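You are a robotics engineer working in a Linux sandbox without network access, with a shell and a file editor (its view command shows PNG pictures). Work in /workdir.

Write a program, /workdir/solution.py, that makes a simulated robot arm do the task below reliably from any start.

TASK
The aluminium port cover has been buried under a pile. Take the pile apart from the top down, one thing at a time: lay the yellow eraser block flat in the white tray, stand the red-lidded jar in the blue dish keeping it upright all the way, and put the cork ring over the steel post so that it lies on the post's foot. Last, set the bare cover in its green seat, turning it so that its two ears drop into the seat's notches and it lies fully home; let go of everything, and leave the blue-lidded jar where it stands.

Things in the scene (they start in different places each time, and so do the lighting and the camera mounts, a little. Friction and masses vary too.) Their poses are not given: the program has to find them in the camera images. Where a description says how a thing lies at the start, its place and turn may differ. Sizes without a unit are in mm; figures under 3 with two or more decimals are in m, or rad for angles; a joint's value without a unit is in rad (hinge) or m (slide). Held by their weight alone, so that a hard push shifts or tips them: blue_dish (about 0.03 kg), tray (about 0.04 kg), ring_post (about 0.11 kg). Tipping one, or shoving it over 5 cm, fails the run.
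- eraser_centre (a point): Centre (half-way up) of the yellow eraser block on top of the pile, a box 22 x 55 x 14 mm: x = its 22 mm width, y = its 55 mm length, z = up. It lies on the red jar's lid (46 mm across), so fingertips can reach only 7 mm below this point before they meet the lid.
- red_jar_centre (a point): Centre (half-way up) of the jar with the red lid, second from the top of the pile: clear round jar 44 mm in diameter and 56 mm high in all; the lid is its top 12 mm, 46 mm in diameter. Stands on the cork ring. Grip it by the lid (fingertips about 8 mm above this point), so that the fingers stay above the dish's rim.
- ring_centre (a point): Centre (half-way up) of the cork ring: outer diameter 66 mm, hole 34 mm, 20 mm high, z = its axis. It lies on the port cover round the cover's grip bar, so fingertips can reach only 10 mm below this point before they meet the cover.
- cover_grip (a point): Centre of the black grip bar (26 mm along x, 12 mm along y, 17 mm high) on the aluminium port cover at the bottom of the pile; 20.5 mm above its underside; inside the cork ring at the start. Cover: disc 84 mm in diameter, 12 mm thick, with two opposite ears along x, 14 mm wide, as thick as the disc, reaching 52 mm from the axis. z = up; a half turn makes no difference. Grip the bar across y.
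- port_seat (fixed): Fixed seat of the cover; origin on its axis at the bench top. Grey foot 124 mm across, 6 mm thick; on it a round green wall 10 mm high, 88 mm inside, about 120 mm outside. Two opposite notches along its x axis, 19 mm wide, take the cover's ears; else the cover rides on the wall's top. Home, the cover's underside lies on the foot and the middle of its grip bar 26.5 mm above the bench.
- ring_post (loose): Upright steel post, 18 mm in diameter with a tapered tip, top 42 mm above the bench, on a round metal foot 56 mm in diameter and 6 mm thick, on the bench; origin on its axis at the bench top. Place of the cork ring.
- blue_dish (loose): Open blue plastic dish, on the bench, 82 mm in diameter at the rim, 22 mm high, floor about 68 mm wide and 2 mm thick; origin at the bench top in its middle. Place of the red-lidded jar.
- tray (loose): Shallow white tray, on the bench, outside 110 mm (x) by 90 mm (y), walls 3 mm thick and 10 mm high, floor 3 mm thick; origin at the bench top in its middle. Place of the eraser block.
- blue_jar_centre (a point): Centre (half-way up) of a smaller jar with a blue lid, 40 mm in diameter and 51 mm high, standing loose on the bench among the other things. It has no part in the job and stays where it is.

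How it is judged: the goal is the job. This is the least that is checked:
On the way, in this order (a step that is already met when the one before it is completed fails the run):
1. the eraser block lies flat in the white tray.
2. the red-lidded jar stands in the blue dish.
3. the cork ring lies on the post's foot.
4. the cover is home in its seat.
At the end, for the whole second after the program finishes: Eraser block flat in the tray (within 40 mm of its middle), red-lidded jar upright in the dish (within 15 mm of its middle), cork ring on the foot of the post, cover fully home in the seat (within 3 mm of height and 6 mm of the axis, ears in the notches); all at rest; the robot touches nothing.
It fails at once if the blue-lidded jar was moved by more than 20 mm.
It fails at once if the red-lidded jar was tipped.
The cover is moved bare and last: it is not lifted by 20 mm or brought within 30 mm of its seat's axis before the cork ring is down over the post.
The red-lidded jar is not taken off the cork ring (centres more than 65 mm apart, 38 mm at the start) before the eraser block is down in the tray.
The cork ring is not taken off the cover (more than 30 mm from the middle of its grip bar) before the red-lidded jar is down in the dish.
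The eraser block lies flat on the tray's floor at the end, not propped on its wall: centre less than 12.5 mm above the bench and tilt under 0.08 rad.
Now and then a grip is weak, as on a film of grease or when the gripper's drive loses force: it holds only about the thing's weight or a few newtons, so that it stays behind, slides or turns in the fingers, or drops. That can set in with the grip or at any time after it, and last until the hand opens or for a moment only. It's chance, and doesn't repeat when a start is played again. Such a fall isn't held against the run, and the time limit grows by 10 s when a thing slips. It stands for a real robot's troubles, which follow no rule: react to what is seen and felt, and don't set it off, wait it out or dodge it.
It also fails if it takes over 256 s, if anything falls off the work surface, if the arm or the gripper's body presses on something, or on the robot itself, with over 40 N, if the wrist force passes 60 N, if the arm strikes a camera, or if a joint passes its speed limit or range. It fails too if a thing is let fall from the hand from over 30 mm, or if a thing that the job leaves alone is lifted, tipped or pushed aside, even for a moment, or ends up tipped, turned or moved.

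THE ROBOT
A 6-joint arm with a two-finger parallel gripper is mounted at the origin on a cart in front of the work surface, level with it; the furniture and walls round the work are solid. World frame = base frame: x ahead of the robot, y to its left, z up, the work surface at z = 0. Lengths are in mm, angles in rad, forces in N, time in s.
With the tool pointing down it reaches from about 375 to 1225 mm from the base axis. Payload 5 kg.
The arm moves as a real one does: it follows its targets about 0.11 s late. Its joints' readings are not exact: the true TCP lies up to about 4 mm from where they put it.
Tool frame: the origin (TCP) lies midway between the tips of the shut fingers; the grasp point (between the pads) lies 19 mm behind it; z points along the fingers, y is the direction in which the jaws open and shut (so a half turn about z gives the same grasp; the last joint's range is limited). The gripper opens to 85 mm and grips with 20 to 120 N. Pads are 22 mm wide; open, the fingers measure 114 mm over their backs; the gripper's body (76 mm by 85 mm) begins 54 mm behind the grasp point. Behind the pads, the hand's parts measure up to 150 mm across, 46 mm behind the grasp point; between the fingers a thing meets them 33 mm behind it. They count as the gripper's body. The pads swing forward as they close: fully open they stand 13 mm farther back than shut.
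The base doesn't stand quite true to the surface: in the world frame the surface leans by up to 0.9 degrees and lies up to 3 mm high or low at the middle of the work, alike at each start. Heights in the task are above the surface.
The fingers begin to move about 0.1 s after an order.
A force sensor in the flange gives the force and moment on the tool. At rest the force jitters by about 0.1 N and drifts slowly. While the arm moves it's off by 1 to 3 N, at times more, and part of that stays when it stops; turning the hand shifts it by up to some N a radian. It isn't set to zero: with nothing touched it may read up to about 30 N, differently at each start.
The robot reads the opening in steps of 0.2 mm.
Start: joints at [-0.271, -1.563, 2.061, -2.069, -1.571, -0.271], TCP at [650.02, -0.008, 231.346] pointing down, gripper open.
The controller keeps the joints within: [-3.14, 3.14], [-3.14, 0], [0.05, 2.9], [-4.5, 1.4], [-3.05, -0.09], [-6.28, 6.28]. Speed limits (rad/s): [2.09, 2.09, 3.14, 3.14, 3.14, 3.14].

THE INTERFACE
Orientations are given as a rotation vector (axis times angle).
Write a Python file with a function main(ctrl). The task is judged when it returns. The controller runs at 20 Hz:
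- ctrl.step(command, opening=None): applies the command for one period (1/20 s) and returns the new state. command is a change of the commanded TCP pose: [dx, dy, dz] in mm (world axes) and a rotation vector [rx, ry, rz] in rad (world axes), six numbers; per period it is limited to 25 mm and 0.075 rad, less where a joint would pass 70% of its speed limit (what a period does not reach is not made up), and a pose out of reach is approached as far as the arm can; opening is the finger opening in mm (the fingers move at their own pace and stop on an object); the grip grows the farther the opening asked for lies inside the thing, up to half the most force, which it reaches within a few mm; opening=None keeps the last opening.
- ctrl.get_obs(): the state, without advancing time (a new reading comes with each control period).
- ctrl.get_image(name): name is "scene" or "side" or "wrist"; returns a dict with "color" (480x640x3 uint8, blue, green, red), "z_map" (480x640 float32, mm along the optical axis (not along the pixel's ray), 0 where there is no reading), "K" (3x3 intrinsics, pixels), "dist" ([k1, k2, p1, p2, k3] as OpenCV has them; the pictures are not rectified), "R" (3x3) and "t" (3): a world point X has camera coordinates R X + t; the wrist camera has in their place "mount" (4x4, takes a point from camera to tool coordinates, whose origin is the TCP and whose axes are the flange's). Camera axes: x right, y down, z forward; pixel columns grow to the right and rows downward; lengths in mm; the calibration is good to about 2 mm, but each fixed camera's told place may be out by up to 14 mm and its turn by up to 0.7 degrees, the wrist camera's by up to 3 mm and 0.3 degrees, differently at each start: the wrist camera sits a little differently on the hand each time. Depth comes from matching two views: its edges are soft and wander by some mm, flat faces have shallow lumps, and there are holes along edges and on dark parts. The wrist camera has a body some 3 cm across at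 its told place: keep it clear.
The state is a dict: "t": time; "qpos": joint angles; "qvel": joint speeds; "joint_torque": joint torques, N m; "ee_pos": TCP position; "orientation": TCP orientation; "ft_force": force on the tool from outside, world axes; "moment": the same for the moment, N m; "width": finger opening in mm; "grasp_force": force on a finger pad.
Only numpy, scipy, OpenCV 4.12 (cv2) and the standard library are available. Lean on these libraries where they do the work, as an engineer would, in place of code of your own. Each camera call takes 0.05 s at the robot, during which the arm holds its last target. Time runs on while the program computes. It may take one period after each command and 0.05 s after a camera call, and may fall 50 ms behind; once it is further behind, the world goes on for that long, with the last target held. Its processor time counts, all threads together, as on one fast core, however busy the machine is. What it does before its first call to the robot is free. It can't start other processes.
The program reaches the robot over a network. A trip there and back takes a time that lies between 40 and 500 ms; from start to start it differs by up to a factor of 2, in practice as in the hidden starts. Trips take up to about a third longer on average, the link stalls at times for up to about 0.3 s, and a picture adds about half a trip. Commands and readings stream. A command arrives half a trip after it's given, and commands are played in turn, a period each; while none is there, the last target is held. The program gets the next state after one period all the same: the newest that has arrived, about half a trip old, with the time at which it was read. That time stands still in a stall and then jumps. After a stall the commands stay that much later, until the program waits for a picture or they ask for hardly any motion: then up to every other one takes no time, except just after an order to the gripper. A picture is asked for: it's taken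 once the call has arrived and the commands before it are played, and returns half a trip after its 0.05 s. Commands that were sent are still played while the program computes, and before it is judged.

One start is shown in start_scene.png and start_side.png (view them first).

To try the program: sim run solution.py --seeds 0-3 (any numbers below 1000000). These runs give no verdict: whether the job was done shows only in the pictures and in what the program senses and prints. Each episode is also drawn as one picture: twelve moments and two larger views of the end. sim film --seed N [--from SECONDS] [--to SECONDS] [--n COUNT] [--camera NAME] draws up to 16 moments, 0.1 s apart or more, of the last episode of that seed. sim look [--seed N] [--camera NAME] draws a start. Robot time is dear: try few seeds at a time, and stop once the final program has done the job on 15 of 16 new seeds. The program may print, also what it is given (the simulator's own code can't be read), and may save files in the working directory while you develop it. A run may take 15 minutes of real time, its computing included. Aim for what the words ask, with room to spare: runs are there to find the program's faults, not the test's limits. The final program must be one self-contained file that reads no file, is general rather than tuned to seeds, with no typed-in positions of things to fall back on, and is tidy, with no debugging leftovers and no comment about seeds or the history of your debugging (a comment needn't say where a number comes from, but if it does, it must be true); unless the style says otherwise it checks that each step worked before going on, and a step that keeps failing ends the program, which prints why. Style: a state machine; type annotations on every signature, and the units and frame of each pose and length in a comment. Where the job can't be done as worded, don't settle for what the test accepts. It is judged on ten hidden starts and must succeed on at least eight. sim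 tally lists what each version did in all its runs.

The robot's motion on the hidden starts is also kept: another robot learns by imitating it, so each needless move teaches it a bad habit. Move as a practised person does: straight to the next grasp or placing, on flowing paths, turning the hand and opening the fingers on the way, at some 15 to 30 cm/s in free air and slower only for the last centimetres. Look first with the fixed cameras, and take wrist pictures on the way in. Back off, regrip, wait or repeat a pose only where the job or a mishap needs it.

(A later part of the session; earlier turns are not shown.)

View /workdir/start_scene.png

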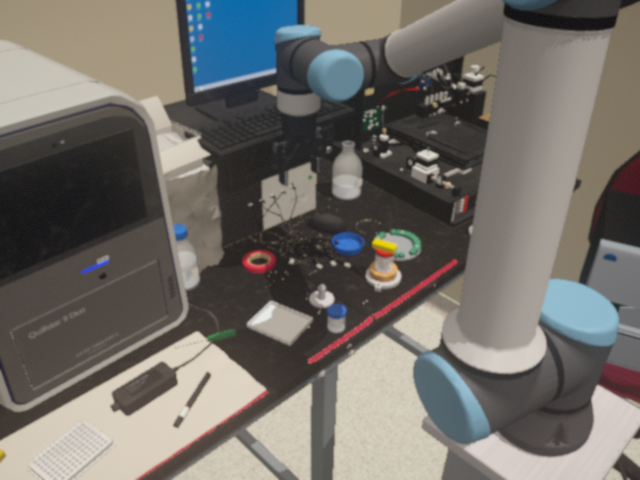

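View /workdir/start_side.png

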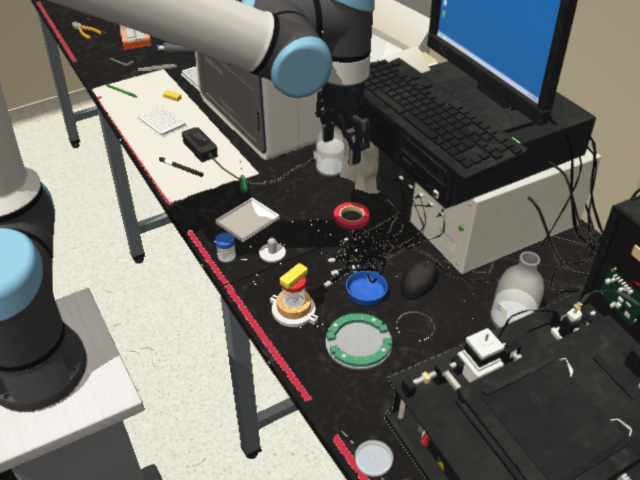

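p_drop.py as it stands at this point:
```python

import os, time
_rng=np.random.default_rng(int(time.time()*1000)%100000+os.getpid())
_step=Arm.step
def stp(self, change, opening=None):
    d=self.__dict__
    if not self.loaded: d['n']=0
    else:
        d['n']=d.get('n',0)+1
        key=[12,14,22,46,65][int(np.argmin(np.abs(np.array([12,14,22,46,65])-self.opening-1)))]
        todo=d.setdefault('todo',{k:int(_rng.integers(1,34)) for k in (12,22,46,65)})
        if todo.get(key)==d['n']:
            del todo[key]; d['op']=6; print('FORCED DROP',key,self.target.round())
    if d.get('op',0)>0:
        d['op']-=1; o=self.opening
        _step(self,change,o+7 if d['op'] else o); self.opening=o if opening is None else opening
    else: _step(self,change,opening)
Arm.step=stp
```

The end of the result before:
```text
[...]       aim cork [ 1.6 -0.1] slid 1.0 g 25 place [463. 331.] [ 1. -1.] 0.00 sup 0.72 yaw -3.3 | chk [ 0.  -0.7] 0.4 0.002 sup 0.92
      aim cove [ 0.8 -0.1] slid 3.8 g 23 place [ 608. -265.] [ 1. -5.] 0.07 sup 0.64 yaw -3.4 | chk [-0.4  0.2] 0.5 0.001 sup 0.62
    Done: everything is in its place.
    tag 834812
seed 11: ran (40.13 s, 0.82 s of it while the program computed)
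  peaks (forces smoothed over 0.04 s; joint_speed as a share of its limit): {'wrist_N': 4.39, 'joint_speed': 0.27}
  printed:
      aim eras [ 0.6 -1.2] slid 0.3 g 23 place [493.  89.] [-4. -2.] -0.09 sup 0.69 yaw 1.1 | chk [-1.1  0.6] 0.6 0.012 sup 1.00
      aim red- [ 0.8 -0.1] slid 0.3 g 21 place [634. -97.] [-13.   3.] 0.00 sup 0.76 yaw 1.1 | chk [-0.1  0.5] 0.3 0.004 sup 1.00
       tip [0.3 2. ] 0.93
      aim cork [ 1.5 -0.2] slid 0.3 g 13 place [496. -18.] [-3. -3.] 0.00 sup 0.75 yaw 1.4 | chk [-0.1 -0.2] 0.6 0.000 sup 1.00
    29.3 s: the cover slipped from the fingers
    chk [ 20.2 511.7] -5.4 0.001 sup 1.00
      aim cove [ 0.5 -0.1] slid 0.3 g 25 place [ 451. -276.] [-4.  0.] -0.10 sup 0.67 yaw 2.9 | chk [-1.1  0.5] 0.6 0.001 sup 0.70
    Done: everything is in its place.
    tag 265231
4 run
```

```bash
cd /workdir; sim run dev.py --seeds 28-31 | grep -v drawn; sim run dev.py --seeds 34-35 | grep -v drawn;  sim run dev.py --seeds 20-21 | grep -v drawn; cat solution.py p_mon.py p_drop.py p_dbg.py | sed 's/(12,22,46,65)}/(12,22,65)}/' > dev2.py; sim run dev2.py --seeds 16-19 | grep -vE "drawn|File|\^\^|tip"
```

```text
seed 28: ran (40.53 s, 0.78 s of it while the program computed)
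  peaks (forces smoothed over 0.04 s; joint_speed as a share of its limit): {'wrist_N': 13.02, 'joint_speed': 0.53}
  printed:
      aim eras [-0.4  0.9] slid 0.2 g 23 place [ 626. -111.] [ 2. -3.] 0.09 sup 0.62 yaw 0.2 | chk [ 0.9 -0.7] 0.4 0.005 sup 0.93
      aim red- [0.8 0.1] slid 0.4 g 21 place [ 445. -170.] [-8. -2.] 0.00 sup 0.72 yaw -0.0 | chk [-1.9  0.7] 0.5 0.005 sup 0.75
       tip [0.5 2. ] 0.91
      aim cork [ 1.3 -0.3] slid 0.8 g 29 place [656. 161.] [ 1. -3.] 0.00 sup 0.81 yaw 0.7 | chk [-0.4 -0.1] 0.5 0.003 sup 1.00
      aim cove [-0.1  0.1] slid 0.2 g 25 place [446.  72.] [-1. -3.] -0.10 sup 0.66 yaw 2.9 | chk [-1.1  0.7] 0.6 0.000 sup 0.78
    Done: everything is in its place.
    tag 334618
seed 29: ran (37.49 s, 0.82 s of it while the program computed)
  peaks (forces smoothed over 0.04 s; joint_speed as a share of its limit): {'wrist_N': 7.41, 'joint_speed': 0.43}
  printed:
      aim eras [-0.2 -0.7] slid 0.0 g 21 place [ 556. -322.] [ 2. -4.] 0.10 sup 0.71 yaw -1.1 | chk [0.7 0.1] 0.6 0.001 sup 1.00
      aim red- [-0.8 -0.1] slid 0.3 g 20 place [461. 284.] [-4.  1.] 0.00 sup 0.76 yaw -1.1 | chk [ 0.2 -2.1] 0.5 0.004 sup 0.79
       tip [ 0.6 -0.4] 0.91
      aim cork [1.1 0.1] slid 0.5 g 14 place [ 454. -174.] [-4. -3.] 0.00 sup 0.83 yaw -1.1 | chk [-0.4  0.6] 0.6 0.003 sup 1.00
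      aim cove [ 0.5 -0.1] slid 0.2 g 24 place [522.  -9.] [-3. -3.] -0.02 sup 0.66 yaw 0.0 | chk [1.  0.1] 0.6 0.001 sup 0.69
    Done: everything is in its place.
    tag 660350
seed 30: ran (48.53 s, 1.34 s of it while the program computed)
  peaks (forces smoothed over 0.04 s; joint_speed as a share of its limit): {'wrist_N': 13.19, 'joint_speed': 0.45}
  printed:
      aim eras [-0.3 -0.5] slid 0.2 g 23 place [ 468. -307.] [2. 3.] -0.11 sup 0.79 yaw -0.3 | chk [0.2 0.6] 0.5 0.004 sup 1.00
      aim red- [ 0.4 -0.1] slid 0.5 g 21 place [610.  38.] [-9.  3.] 0.00 sup 0.74 yaw -0.3 | chk [-0.8 -0.4] 0.3 0.004 sup 0.79
       tip [1.7 0.3] 0.91
      aim cork [0.3 0.1] slid 1.0 g 27 place [452. 194.] [1. 1.] 0.00 sup 0.81 yaw 1.0 | chk [0.7 0.6] 0.5 0.001 sup 1.00
    30.3 s: the cover slipped from the fingers
    chk [-96.1 154.4] -5.5 0.001 sup 0.91
    36.4 s: the cover slipped from the fingers
    chk [-96.2 154. ] -5.5 0.001 sup 0.88
      aim cove [-0.   0.2] slid 0.3 g 25 place [ 634. -291.] [-3. -1.] -0.35 sup 0.64 yaw 0.8 | chk [1.4 0.8] 0.5 0.001 sup 0.64
    Done: everything is in its place.
    tag 903836
seed 31: ran (39.24 s, 0.79 s of it while the program computed)
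  peaks (forces smoothed over 0.04 s; joint_speed as a share of its limit): {'wrist_N': 13.78, 'joint_speed': 0.47}
  printed:
      aim eras [ 0.6 -2.6] slid 0.6 g 21 place [ 653. -258.] [-5. -2.] -0.04 sup 0.67 yaw 1.2 | chk [-2.5  0.7] 0.4 0.005 sup 1.00
      aim red- [ 0.7 -0.1] slid 0.6 g 21 place [599. 188.] [-9. -2.] 0.00 sup 0.75 yaw 1.2 | chk [-0.6 -0.5] 0.2 0.003 sup 0.93
       tip [0.1 0.4] 0.88
      aim cork [ 2.  -0.5] slid 1.0 g 26 place [468. 250.] [-1.  3.] 0.00 sup 0.79 yaw 1.2 | chk [-0.4  0. ] 0.4 0.001 sup 0.96
      aim cove [-1.1 -0.1] slid 0.5 g 24 place [ 453. -296.] [-7. -1.] -0.01 sup 0.63 yaw 0.3 | chk [1.3 0.4] 0.5 0.002 sup 0.67
    Done: everything is in its place.
    tag 358201
4 run
seed 34: ran (38.49 s, 0.79 s of it while the program computed)
  peaks (forces smoothed over 0.04 s; joint_speed as a share of its limit): {'wrist_N': 9.23, 'joint_speed': 0.45}
  printed:
      aim eras [0.  0.8] slid 0.2 g 21 place [ 576. -116.] [-1.  5.] -0.06 sup 0.74 yaw -1.2 | chk [-0.9 -0.2] 0.5 0.006 sup 1.00
      aim red- [ 0.8 -0. ] slid 0.4 g 21 place [636. 185.] [-7.  1.] 0.00 sup 0.76 yaw -1.2 | chk [-0.6 -0.5] 0.3 0.005 sup 1.00
       tip [-0.4 -0.1] 0.92
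      aim cork [0.4 0.1] slid 0.7 g 20 place [ 451. -155.] [3. 1.] 0.00 sup 0.78 yaw -2.5 | chk [-0.3  0.1] 0.6 0.002 sup 1.00
      aim cove [ 0.5 -0.1] slid 0.2 g 24 place [460.  89.] [4. 2.] -0.02 sup 0.64 yaw -2.6 | chk [-0.5 -0.3] 0.6 0.001 sup 0.71
    Done: everything is in its place.
    tag 047628
seed 35: ran (35.14 s, 0.71 s of it while the program computed)
  peaks (forces smoothed over 0.04 s; joint_speed as a share of its limit): {'wrist_N': 7.6, 'joint_speed': 0.49}
  printed:
      aim eras [ 0. -1.] slid 0.5 g 23 place [659. 213.] [-4.  2.] -0.14 sup 0.71 yaw 0.1 | chk [-0.4  1. ] 0.4 0.005 sup 1.00
      aim red- [ 0.7 -0.1] slid 0.6 g 21 place [ 549. -263.] [-11.   2.] 0.00 sup 0.74 yaw 0.1 | chk [0.5 0.8] 0.1 0.001 sup 0.76
       tip [1.1 0.4] 0.93
      aim cork [2.2 0.3] slid 0.9 g 18 place [ 457. -120.] [-4.  1.] 0.00 sup 0.76 yaw -0.1 | chk [-0.4 -0.3] 0.5 0.001 sup 0.83
      aim cove [ 0.6 -0.2] slid 0.5 g 25 place [449.  66.] [4. 3.] -0.12 sup 0.61 yaw -2.1 | chk [-0.4 -0.6] 0.4 0.001 sup 0.71
    Done: everything is in its place.
    tag 877167
2 run
seed 20: ran (37.79 s, 0.72 s of it while the program computed)
  peaks (forces smoothed over 0.04 s; joint_speed as a share of its limit): {'wrist_N': 8.05, 'joint_speed': 0.5}
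  printed:
      aim eras [ 1.1 -0.7] slid 0.0 g 21 place [ 445. -276.] [-5.  4.] 0.10 sup 0.64 yaw 1.5 | chk [-0.8 -0. ] 0.4 0.005 sup 1.00
      aim red- [ 1.7 -0.2] slid 0.5 g 20 place [520.  34.] [-10.   5.] 0.00 sup 0.78 yaw 1.5 | chk [-0.4 -0.6] 0.2 0.003 sup 1.00
       tip [0.1 1.4] 0.89
      aim cork [ 1.3 -0. ] slid 0.9 g 21 place [510. -74.] [-3.  4.] 0.00 sup 0.83 yaw 1.5 | chk [-0.   1.3] 0.5 0.002 sup 0.44
      aim cove [0.9 0.2] slid 0.3 g 24 place [650. 182.] [3. 8.] 0.07 sup 0.56 yaw 3.4 | chk [-0.2  0.1] 0.4 0.001 sup 0.57
    Done: everything is in its place.
    tag 323304
seed 21: ran (37.82 s, 0.84 s of it while the program computed)
  peaks (forces smoothed over 0.04 s; joint_speed as a share of its limit): {'wrist_N': 9.15, 'joint_speed': 0.38}
  printed:
      aim eras [ 0.4 -0.6] slid 0.5 g 21 place [489. 182.] [-1.  6.] -0.03 sup 0.71 yaw 0.8 | chk [0.  1.1] 0.4 0.005 sup 1.00
      aim red- [-0.4  0.1] slid 0.5 g 20 place [449. 319.] [-9. 11.] 0.00 sup 0.76 yaw 0.8 | chk [0.5 0.5] 0.2 0.002 sup 0.94
       tip [0.6 0.1] 0.89
      aim cork [ 2.5 -0. ] slid 1.0 g 23 place [536.  34.] [-2.  5.] 0.00 sup 0.82 yaw 0.8 | chk [-0.7 -0.6] 0.4 0.002 sup 1.00
      aim cove [-1.1 -0.4] slid 0.4 g 24 place [446. -89.] [-4.  5.] -0.01 sup 0.63 yaw -0.3 | chk [ 2.  -0.3] 0.5 0.001 sup 0.73
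    Done: everything is in its place.
    tag 192334
2 run
seed 16: stopped at 8.34 s: the force at the wrist passed 60 N (8.34 s, 0.6 s of it while the program computed)
  peaks (forces smoothed over 0.04 s; joint_speed as a share of its limit): {'wrist_N': 60.06, 'joint_speed': 0.27}
  printed:
      aim eras [0.3 0. ] slid 0.4 g 20 place [ 491. -156.] [-5. -1.] 0.04 sup 0.74 yaw 0.5 | FORCED DROP 22 [ 491. -156.   35.    0.]
    Traceback (most recent call last):
    Over: ended
    tag 711250
seed 17: stopped at 26.44 s: the arm or the gripper's body pressed on something with over 40 N (gripper body/arm wrist3 on keyboard_c0) (26.44 s, 0.55 s of it while the program computed)
  peaks (forces smoothed over 0.04 s; joint_speed as a share of its limit): {'wrist_N': 90.8, 'joint_speed': 0.31}
  printed:
    FORCED DROP 22 [468. 261.  68.   0.]
    6.4 s: the eraser slipped from the fingers
    chk [-4.6  2.9] 0.5 0.023 sup 1.00
      aim red- [0.9 0.1] slid 0.4 g 20 place [ 578. -202.] [-1. -7.] 0.00 sup 0.75 yaw 0.1 | chk [0.1 0.7] 0.4 0.002 sup 1.00
    FORCED DROP 65 [ 401. -124.   65.   -0.]
    22.0 s: the cork ring slipped from the fingers
    23.5 s: the cork ring has gone astray
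    Traceback (most recent call last):
    Over: ended
    tag 617594
seed 18: ran (45.57 s, 1.17 s of it while the program computed)
  peaks (forces smoothed over 0.04 s; joint_speed as a share of its limit): {'wrist_N': 25.57, 'joint_speed': 0.45}
  printed:
    FORCED DROP 22 [565. -37. 112.  -1.]
    6.0 s: the eraser slipped from the fingers
    chk [-78.9 -92.1] -2.7 0.008 sup 1.00
      aim eras [-0.1 -0.9] slid 0.7 g 18 place [671. 203.] [ 2. -1.] 0.12 sup 0.79 yaw -2.7 | chk [-0.1 -1. ] 0.3 0.004 sup 1.00
      aim red- [0. 0.] slid 1.0 g 20 place [500.  78.] [-2. -1.] 0.00 sup 0.78 yaw -2.7 | chk [-0.5 -0.2] -0.1 0.006 sup 0.76
    FORCED DROP 65 [ 637. -152.   63.   -3.]
    28.6 s: the cork ring slipped from the fingers
    chk [19.9 39.4] -2.1 0.112 sup 0.90
      aim cork [-2.4 -0.3] slid 5.9 g 23 place [ 636. -215.] [ 4. -4.] 0.00 sup 0.82 yaw -2.7 | chk [-1.2 -1.9] 0.3 0.003 sup 1.00
      aim cove [-0.4  0. ] slid 0.7 g 22 place [ 477. -238.] [ 3. -6.] -0.03 sup 0.64 yaw -3.4 | FORCED DROP 12 [ 506. -227.   65.   -3.]
    chk [-1.7  0.6] 0.5 0.001 sup 0.76
    Done: everything is in its place.
    tag 908582
seed 19: ran (62.5 s, 1.29 s of it while the program computed)
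  peaks (forces smoothed over 0.04 s; joint_speed as a share of its limit): {'wrist_N': 14.06, 'joint_speed': 0.47}
  printed:
    FORCED DROP 22 [616.  39. 108.   1.]
    7.0 s: the eraser slipped from the fingers
    chk [ 52.3 -60.5] -2.5 0.003 sup 1.00
      aim eras [7.9 1. ] slid 0.3 g 22 place [454. 201.] [-7.  3.] 0.11 sup 0.76 yaw 0.9 | chk [ 1.2 -0.3] 0.6 0.015 sup 1.00
      aim red- [-0.7  0.1] slid 0.3 g 21 place [453.  84.] [-11.   3.] 0.00 sup 0.76 yaw 1.2 | chk [-0.  -0.6] 0.5 0.001 sup 0.94
    FORCED DROP 65 [ 494. -203.   62.    0.]
    32.4 s: the cork ring slipped from the fingers
    chk [ 34.  119.3] 2.9 0.256 sup 1.00
      aim cork [-1.5  0.4] slid 7.9 g 26 place [ 433. -363.] [-10.   4.] 0.00 sup 0.61 yaw -0.9 | chk [0.2 0.4] 0.6 0.002 sup 0.99
    FORCED DROP 12 [ 562. -125.   66.   -3.]
    52.4 s: the cover slipped from the fingers
    chk [47.8 17.5] 10.6 0.002 sup 0.75
      aim cove [0.2 0.3] slid 0.1 g 25 place [ 507. -161.] [-4.  3.] -0.06 sup 0.61 yaw -3.4 | chk [-0.5  0.5] 0.6 0.000 sup 0.64
    Done: everything is in its place.
    tag 799778
4 run
```

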